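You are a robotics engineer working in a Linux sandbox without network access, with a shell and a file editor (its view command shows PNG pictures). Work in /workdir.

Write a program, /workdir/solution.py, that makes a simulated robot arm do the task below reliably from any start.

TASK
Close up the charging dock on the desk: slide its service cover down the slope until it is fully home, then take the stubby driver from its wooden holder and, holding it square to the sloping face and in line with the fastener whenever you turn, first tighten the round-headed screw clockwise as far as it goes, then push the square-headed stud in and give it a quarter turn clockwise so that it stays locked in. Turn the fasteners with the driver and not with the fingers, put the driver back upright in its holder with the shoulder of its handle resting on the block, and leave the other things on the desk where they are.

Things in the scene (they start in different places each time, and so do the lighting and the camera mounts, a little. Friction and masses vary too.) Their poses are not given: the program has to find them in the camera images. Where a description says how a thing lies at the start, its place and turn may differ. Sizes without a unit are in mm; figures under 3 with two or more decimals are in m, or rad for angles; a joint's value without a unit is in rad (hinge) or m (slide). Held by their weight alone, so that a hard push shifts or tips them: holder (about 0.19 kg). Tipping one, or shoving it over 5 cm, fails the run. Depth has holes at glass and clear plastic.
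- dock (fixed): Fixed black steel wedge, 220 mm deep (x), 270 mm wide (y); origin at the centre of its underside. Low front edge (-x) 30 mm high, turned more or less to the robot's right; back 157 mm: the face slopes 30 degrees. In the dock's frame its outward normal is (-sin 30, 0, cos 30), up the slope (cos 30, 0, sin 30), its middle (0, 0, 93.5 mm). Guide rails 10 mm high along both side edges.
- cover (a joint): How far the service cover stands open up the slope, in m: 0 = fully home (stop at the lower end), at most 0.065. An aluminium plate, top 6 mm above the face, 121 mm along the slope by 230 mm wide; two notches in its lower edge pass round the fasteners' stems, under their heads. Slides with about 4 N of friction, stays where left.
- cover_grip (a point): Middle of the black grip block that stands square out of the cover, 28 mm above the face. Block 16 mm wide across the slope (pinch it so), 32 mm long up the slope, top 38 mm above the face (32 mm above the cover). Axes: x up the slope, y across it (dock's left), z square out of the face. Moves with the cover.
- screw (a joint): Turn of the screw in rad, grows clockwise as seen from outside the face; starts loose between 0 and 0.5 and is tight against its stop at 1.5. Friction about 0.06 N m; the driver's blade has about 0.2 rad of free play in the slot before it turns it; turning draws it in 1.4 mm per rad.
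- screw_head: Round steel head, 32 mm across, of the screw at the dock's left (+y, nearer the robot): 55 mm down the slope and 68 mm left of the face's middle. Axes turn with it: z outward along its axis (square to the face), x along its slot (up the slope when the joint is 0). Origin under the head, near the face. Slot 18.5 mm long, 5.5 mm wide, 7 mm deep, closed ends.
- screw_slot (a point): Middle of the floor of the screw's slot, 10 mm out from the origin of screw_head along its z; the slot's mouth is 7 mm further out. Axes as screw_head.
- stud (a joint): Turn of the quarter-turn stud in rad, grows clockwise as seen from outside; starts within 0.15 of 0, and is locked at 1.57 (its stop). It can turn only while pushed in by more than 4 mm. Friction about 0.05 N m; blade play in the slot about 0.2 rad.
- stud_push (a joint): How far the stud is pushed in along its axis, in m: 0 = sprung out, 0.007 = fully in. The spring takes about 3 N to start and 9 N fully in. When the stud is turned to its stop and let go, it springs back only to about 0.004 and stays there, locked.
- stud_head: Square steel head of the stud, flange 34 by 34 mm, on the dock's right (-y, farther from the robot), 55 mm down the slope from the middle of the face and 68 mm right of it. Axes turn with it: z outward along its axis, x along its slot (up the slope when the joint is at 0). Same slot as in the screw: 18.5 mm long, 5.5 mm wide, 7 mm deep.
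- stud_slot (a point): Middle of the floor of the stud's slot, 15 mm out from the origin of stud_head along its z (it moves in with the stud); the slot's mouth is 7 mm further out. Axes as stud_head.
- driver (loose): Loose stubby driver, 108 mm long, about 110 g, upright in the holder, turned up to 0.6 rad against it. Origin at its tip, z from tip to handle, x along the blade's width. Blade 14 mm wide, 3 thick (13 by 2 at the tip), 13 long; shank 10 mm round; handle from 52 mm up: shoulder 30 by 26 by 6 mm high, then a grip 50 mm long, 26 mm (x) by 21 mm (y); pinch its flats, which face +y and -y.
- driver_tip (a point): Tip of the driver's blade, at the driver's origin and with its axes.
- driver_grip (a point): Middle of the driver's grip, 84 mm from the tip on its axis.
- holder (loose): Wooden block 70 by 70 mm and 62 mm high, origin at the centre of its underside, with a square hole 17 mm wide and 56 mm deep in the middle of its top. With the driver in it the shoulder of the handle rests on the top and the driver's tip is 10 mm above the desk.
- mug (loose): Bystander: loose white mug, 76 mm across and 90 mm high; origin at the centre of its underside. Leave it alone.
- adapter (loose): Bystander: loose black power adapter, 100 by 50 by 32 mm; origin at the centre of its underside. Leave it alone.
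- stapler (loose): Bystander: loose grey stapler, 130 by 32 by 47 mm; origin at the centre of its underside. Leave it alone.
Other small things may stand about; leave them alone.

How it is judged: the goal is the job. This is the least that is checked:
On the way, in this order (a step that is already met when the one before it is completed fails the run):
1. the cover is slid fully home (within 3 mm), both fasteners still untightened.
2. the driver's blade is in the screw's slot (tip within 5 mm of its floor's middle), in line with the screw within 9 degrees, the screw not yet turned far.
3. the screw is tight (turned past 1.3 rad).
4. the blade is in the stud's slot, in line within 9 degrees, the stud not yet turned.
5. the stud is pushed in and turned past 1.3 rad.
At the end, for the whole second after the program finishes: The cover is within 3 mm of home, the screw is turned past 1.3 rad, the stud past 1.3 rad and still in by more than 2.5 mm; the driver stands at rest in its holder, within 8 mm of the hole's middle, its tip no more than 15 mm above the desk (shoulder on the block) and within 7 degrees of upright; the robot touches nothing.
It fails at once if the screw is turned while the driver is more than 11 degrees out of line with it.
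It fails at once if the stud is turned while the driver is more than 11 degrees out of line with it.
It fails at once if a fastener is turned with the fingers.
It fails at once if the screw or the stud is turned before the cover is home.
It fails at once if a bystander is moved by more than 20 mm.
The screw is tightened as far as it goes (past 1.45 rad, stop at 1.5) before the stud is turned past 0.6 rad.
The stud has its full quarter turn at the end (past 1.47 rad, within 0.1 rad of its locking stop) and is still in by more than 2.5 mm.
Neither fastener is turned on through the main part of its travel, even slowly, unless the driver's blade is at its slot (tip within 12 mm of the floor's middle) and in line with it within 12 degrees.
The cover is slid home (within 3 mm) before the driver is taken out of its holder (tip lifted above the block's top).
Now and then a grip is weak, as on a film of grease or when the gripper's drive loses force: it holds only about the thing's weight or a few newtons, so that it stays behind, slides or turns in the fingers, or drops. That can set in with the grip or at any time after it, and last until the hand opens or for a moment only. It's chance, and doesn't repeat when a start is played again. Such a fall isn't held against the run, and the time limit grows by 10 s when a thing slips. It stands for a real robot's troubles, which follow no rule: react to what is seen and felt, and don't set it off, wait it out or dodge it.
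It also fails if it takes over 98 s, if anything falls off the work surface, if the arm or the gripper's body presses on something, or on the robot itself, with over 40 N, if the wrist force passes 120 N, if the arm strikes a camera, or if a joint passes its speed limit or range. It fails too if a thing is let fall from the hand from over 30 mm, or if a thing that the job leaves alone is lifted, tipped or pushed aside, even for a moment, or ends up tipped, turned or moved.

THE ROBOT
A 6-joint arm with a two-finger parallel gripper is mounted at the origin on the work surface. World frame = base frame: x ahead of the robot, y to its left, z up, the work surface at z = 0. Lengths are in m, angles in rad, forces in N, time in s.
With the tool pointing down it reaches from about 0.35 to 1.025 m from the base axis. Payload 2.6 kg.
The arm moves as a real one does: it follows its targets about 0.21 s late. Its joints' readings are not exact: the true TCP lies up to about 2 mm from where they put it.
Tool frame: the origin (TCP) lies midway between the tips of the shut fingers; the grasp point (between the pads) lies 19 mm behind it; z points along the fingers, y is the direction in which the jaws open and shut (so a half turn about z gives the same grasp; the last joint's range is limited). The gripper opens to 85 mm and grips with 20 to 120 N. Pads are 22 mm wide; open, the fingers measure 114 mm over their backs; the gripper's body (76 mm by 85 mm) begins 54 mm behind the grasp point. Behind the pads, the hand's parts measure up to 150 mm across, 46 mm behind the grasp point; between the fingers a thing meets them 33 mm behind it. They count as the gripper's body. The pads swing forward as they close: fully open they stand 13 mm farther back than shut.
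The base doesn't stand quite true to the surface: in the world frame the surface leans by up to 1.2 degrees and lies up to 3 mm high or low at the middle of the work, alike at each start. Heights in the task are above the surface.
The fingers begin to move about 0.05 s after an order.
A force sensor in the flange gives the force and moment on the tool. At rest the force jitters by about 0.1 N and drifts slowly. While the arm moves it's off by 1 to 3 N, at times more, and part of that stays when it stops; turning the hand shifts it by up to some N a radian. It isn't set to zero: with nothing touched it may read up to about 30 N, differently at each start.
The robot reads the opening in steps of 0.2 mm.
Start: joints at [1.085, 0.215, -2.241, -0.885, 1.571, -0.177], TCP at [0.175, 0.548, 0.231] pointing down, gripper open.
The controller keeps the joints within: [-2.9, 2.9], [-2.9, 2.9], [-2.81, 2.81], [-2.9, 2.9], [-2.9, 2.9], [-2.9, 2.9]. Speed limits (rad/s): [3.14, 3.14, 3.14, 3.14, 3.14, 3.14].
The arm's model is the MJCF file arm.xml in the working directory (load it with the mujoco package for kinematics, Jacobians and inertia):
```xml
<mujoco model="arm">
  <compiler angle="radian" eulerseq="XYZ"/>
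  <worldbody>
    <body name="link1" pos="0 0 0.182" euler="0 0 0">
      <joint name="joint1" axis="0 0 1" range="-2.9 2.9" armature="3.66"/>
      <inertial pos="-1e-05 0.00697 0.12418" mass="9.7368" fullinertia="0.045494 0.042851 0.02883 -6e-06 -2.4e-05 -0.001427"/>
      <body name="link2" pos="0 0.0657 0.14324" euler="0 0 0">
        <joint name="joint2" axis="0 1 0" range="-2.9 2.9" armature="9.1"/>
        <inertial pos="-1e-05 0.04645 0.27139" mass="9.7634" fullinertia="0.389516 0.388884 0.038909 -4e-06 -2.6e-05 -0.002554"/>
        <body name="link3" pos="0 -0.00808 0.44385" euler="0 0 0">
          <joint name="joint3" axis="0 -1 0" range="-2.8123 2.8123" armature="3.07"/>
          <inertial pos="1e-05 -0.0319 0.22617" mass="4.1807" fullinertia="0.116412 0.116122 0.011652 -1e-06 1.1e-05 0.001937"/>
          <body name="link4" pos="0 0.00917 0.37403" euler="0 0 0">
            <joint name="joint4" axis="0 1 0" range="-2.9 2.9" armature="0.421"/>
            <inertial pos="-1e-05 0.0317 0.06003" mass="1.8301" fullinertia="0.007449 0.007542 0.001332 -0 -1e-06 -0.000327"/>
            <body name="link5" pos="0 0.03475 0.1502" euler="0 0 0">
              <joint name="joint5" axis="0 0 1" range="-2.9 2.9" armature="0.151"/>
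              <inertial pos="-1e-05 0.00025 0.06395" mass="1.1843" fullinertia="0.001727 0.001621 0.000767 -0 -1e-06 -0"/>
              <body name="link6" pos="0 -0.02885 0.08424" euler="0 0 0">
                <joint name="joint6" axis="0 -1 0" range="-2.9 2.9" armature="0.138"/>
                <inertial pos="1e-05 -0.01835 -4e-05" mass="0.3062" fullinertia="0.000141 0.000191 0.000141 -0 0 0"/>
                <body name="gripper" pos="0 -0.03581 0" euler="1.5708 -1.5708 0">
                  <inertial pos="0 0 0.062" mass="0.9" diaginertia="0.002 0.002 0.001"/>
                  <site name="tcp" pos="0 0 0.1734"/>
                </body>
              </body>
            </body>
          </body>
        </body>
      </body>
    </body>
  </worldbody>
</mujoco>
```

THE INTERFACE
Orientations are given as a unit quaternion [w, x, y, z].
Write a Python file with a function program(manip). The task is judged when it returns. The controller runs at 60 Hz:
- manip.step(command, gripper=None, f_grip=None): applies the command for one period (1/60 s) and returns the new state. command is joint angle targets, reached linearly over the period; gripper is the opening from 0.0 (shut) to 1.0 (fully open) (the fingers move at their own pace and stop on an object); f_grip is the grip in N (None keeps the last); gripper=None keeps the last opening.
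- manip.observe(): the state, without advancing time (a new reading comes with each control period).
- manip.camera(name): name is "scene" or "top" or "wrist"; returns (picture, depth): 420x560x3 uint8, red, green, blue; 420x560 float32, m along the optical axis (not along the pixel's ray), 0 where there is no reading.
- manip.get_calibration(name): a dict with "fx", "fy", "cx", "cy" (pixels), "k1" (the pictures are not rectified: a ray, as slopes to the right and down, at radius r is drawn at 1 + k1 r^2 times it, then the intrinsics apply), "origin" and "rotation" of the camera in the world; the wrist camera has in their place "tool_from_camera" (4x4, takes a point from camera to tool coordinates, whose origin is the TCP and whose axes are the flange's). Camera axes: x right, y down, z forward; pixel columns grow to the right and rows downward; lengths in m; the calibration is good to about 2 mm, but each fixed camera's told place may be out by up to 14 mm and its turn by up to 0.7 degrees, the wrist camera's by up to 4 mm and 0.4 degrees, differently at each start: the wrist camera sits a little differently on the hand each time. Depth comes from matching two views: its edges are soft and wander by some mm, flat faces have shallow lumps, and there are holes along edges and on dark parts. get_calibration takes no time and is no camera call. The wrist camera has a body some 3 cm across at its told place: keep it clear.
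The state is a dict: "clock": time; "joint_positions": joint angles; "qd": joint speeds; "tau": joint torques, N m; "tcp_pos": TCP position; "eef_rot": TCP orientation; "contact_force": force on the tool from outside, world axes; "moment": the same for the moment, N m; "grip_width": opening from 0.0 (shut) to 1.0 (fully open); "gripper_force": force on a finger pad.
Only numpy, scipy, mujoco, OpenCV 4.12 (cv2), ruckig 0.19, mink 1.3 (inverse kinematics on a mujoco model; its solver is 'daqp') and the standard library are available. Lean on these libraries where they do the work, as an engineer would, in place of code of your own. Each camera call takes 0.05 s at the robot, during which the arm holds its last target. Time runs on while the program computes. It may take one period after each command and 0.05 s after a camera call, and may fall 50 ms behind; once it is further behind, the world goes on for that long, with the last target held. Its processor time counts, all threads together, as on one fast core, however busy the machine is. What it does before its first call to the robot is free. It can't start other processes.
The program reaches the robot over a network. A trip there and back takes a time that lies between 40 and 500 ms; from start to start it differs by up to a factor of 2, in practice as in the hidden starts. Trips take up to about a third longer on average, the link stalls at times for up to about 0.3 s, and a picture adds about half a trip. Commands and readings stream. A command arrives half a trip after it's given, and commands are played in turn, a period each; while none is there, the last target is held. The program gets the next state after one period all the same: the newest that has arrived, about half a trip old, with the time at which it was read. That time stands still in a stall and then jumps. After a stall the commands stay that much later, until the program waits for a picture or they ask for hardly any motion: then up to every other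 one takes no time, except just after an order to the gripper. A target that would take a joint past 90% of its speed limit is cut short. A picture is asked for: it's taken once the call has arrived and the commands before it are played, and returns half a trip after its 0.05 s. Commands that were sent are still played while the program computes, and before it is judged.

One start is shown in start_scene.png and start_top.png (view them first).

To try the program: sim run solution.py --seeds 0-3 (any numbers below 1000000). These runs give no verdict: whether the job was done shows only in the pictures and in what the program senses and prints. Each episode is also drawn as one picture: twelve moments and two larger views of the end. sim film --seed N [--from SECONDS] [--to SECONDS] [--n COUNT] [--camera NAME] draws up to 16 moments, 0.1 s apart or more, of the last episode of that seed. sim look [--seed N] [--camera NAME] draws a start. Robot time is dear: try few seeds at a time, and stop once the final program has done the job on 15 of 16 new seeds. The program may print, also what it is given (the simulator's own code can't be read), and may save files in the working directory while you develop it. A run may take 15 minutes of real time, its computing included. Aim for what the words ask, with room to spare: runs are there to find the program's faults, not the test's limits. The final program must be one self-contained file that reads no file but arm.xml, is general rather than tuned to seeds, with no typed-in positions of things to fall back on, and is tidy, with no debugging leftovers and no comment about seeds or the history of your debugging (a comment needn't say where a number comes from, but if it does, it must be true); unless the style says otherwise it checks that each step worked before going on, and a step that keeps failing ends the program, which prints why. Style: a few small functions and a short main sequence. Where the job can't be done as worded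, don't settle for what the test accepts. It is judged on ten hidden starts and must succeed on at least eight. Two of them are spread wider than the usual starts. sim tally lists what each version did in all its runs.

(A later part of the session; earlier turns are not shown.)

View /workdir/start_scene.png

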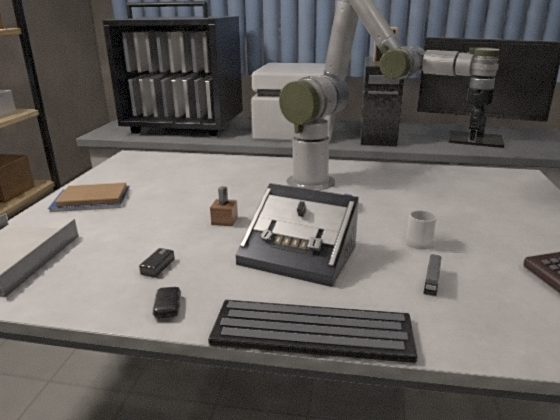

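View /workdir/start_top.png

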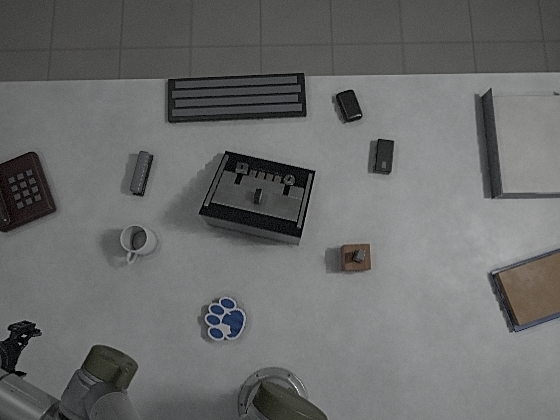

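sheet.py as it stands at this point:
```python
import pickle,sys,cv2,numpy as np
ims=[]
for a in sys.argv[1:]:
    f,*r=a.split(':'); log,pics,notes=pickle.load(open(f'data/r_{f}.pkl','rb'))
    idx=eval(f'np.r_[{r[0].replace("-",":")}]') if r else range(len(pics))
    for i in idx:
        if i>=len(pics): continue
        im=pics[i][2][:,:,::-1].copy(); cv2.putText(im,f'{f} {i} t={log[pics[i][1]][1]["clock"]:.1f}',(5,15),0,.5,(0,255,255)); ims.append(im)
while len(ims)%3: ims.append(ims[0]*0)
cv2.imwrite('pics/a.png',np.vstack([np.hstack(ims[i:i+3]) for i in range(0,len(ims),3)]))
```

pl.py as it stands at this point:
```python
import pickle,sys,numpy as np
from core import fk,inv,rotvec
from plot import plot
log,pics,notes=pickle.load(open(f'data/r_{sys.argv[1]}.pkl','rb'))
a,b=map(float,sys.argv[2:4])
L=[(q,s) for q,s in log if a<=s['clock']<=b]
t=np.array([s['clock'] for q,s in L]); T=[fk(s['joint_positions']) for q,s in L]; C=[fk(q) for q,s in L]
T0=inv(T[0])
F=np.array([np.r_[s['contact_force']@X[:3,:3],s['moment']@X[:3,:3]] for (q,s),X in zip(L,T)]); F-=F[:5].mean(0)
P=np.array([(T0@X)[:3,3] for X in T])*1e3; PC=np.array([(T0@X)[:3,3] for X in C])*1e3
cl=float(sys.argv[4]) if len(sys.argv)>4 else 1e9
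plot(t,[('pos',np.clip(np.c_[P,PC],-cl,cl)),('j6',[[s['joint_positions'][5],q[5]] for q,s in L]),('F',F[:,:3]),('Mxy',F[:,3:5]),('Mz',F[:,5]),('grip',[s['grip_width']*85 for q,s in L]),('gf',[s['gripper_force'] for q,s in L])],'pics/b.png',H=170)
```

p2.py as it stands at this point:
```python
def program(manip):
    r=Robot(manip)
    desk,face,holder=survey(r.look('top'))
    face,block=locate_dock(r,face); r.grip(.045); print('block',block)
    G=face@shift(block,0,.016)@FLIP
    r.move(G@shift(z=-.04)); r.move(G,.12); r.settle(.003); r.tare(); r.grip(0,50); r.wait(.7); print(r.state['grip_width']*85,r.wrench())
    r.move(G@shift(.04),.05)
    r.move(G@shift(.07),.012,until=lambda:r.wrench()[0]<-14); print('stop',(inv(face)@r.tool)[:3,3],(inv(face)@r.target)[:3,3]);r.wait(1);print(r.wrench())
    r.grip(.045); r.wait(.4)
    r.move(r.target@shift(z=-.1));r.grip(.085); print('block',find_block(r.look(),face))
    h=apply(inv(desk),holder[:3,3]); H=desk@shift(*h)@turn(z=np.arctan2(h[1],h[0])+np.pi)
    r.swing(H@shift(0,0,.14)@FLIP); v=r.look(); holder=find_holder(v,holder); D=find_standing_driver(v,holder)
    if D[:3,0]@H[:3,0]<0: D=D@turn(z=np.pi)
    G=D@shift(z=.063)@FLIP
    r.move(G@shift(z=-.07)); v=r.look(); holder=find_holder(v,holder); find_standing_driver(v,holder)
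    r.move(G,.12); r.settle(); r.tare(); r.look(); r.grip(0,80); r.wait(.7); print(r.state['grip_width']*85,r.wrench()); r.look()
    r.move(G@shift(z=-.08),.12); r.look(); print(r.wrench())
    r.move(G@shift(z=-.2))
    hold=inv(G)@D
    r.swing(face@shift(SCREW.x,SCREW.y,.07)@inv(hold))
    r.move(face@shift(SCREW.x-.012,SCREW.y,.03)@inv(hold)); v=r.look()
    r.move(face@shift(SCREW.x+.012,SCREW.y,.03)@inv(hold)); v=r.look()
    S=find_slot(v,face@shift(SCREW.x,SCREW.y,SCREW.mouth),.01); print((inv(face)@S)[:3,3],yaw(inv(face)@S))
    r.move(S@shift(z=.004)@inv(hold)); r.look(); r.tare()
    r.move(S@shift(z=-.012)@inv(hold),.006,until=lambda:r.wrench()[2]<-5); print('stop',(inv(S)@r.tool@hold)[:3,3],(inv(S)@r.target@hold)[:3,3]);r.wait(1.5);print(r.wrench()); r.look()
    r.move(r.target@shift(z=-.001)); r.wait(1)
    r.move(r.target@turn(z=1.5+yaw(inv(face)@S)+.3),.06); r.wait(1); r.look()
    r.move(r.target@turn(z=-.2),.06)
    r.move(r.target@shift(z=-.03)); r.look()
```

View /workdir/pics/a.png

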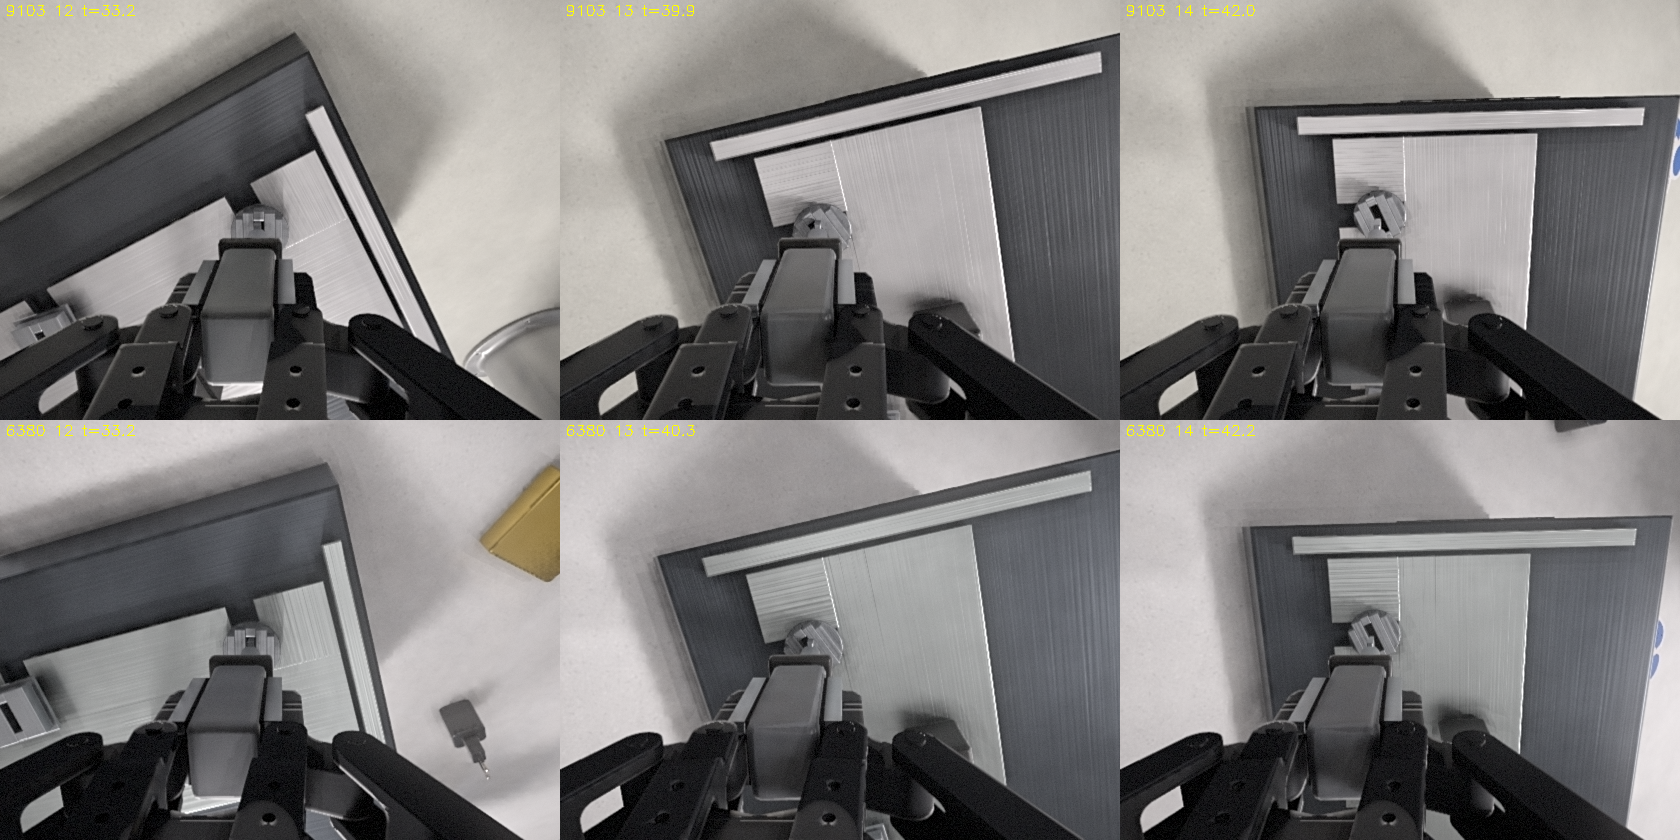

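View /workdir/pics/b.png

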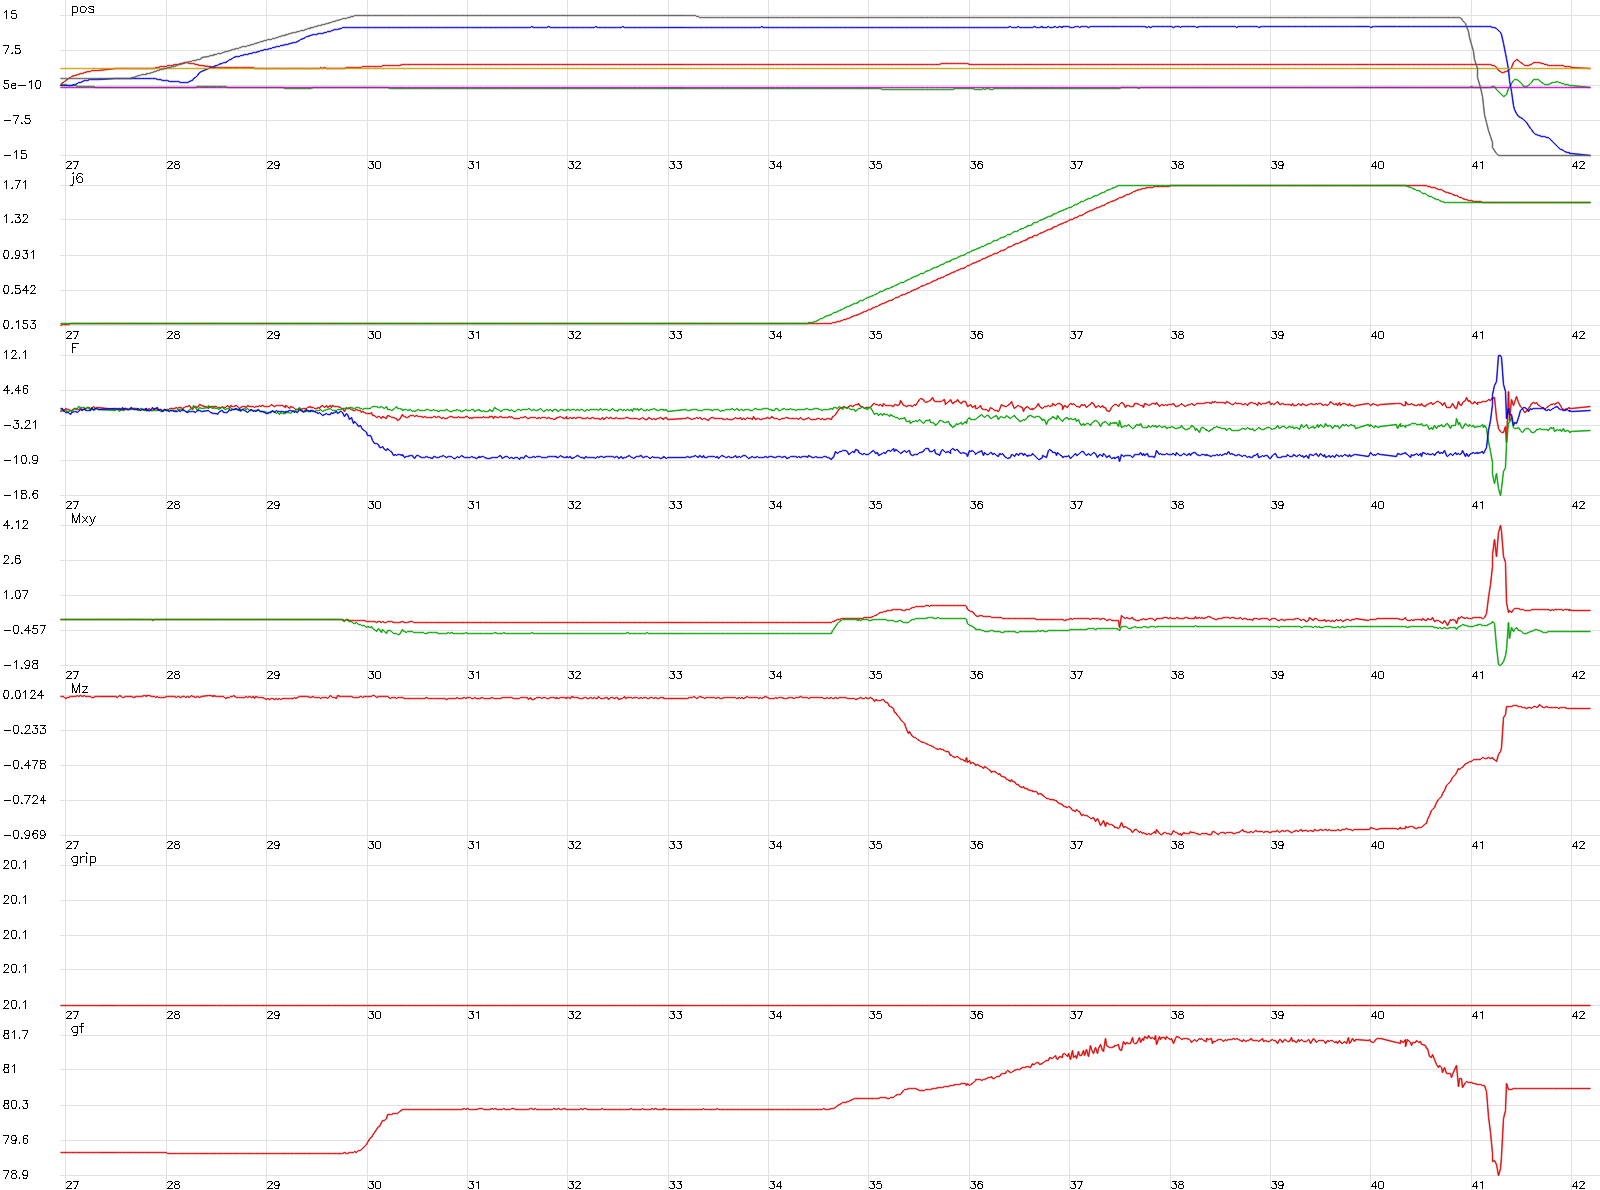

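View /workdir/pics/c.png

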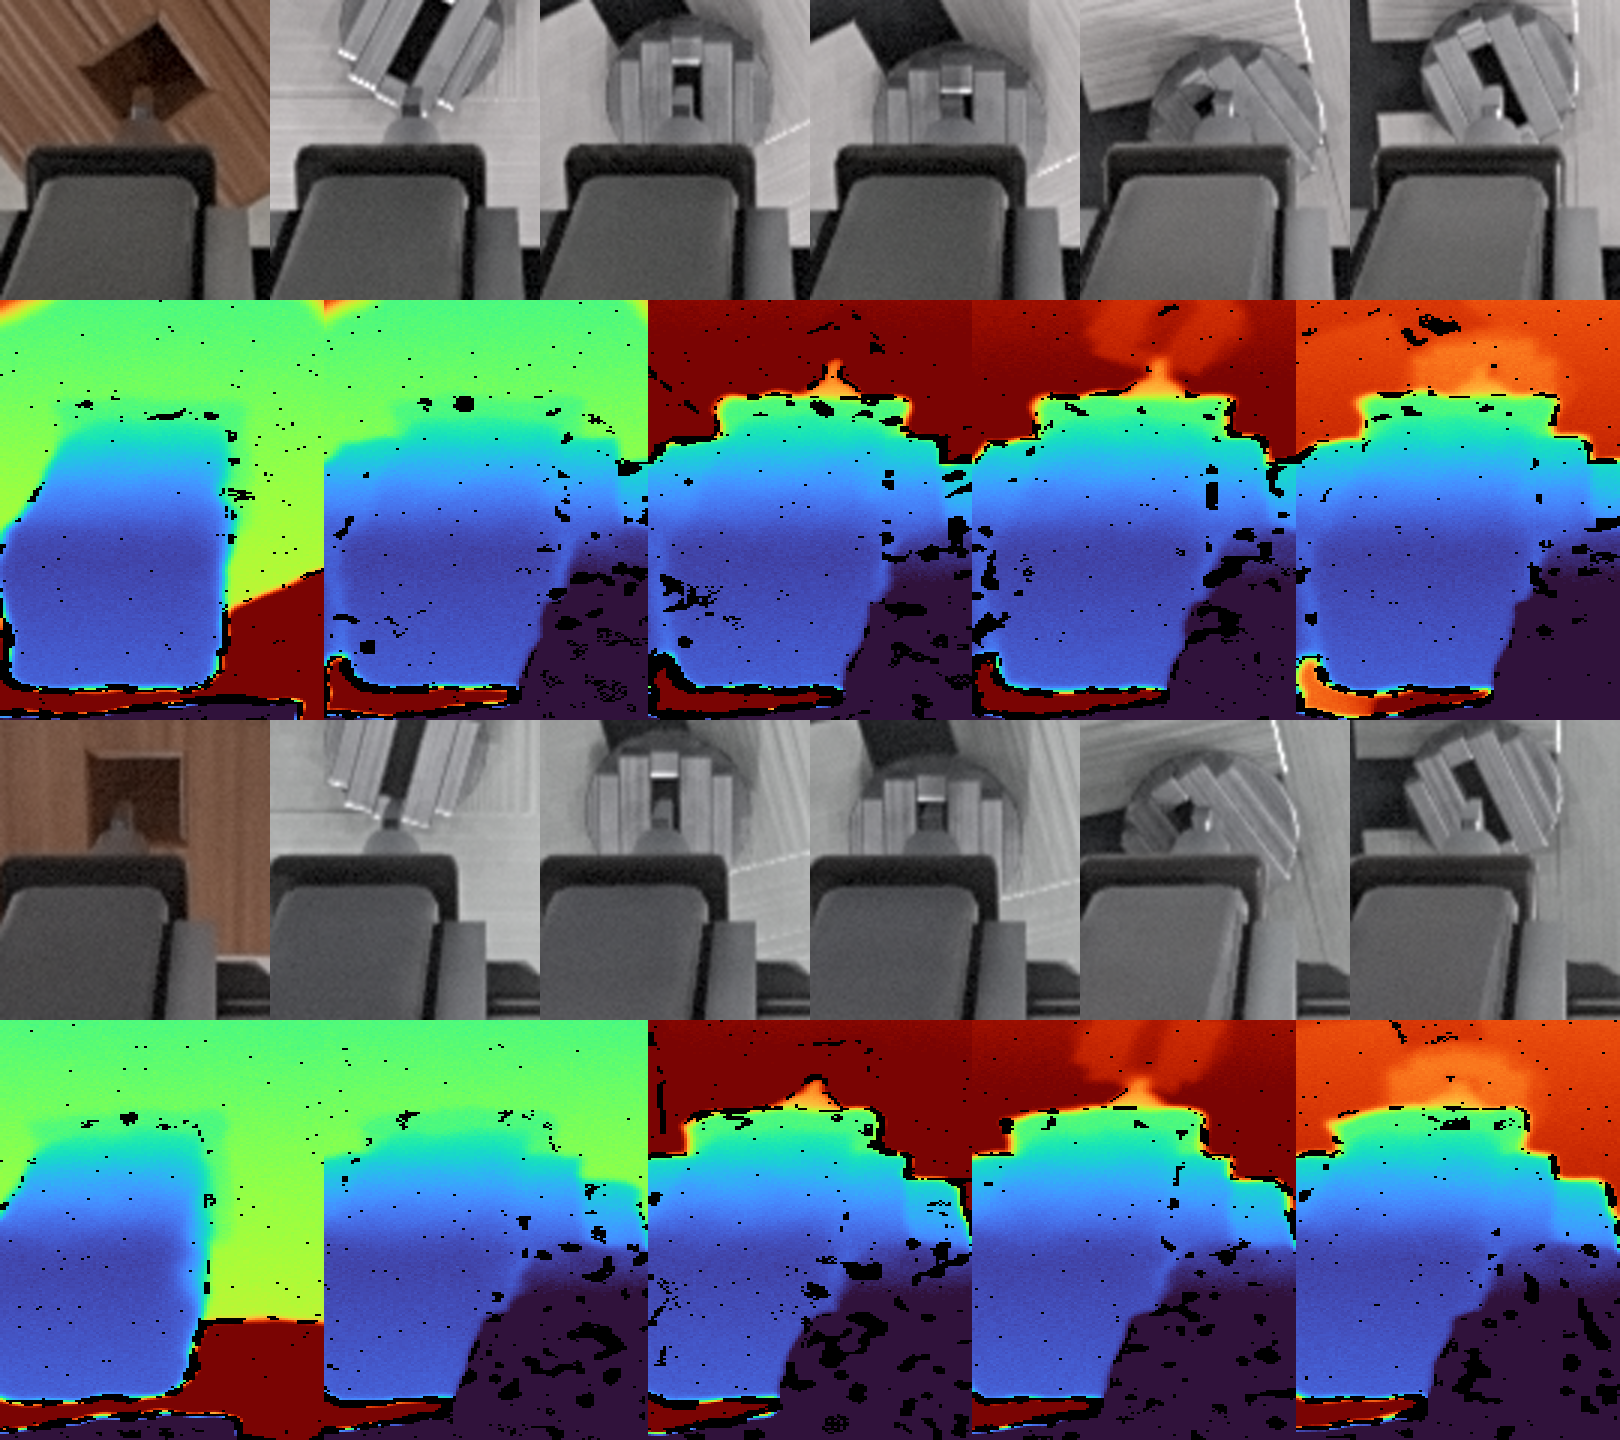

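```bash
cd /workdir; python - <<'E'
s=open('p2.py').read()
i=s.index("    r.move(S@shift(z=-.012)")
s=s[:i]+"""    r.move(S@shift(z=-.0058)@inv(hold),.01); r.wait(.7); print(r.wrench())
    a0=-yaw(inv(face)@S); T=r.target
    for a in np.arange(.8,2.65,.3):
        r.move(T@turn(z=a-a0),.06); r.wait(.6); r.look(); print(a,r.wrench(),(inv(S)@r.tool@hold)[:3,3])
    r.move(r.target@turn(z=-1.5),.04,until=lambda:r.wrench()[5]>-.25); r.wait(.5); print(r.wrench(), -yaw(inv(face)@r.tool@hold))
    r.move(r.target@shift(z=-.015),.03); r.move(r.target@shift(-.014)); v=r.look()
    S=find_slot(v,face@shift(SCREW.x,SCREW.y,SCREW.mouth-.002),.01); print((inv(face)@S)[:3,3],yaw(inv(face)@S))
"""
s=s.replace("r.move(G@shift(.07),.012,until=lambda:r.wrench()[0]<-14);","r.move(G@shift(.07),.006,until=lambda:r.wrench()[0]<-10);r.move(r.target@shift(-.0015));").replace("r.grip(0,50)","r.grip(0,25)")
open('p3.py','w').write(s)
E
cat core.py p3.py harness.py > dev.py; sim run dev.py --seeds 0; python sheet.py 9103:11-20; python pl.py 9103 27 60 15
```

View /workdir/pics/a.png

View /workdir/pics/b.png

```text
seed 0: ran (51.16 s, 0.3 s of it while the program computed)
  peaks (forces smoothed over 0.04 s; joint_speed as a share of its limit): {'wrist_N': 42.78, 'joint_speed': 0.57}
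  printed:
    [5.9] fix [ 1.8567 -0.6028  0.    ]
    [5.9] block 0.0432
    [8.4] 15.3836 [-1.1744  0.2095 -1.8718 -0.1643 -0.2104  0.09  ]
    [10.9] stop [-0.0017 -0.0001  0.0162] [-0.0028  0.      0.016 ]
    [11.9] [-29.3308  18.2023 -26.3373  -3.4486  -5.8541  -0.0718]
    [13.8] block -0.0015
    [15.8] holder 0.0694 0.0692
    [15.8] handle [ 0.0002 -0.0005] 1.0180 0.0242 0.0194
    [17.3] holder 0.0713 0.0701
    [17.3] handle [0.0003 0.001 ] 0.9924 0.0257 0.0197
    [19.7] 20.0656 [-0.0527 -0.6169 -0.9932  0.0438 -0.1092  0.005 ]
    [21.5] [-0.1754 -0.2706  2.171   0.0036 -0.0068 -0.0013]
    [25.8] [-0.0548  0.0683  0.017 ] -0.4831
    [29.4] [ 0.672   0.0771 -0.0764 -0.004   0.0253  0.0099]
    [31.0] 0.8000 [-1.169  -3.2093 -0.4417  0.7183 -0.0677 -0.1274] [-0.0002 -0.0003 -0.0054]
    [32.6] 1.1000 [-5.2673 -2.7724 -1.7421  0.6121 -0.7419 -0.5245] [-0.0001 -0.0003 -0.0054]
    [34.1] 1.4000 [-7.9325 -4.1116 -3.8062  0.9404 -1.1948 -0.7114] [-0.0001 -0.0004 -0.0055]
    [35.7] 1.7000 [-11.5227  -7.3721  -0.267    2.008   -1.8899  -0.8519] [-0.0001 -0.0001 -0.0063]
    [38.8] 2.0000 [-14.7203  -6.5424  -0.7923   1.965   -2.2515  -1.0177] [-0.0007  0.0006 -0.0063]
    [41.8] 2.3000 [-15.5882  -2.6027   0.1498   1.3978  -2.3478  -1.2652] [-0.001   0.0013 -0.0065]
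    [44.9] 2.6000 [-19.4642  -0.4672   3.3396   1.2216  -3.3457  -1.1252] [-0.001   0.0018 -0.0076]
    [48.0] [-11.6985  -5.8291  -2.8762   1.4853  -1.6815  -0.1259] 1.7567
    [49.7] [-0.0549  0.0678  0.015 ] -1.5002
    data/r_9103.pkl
seed 0 drawn, picture: /workdir/pics/film_14_0.png
1 run
```

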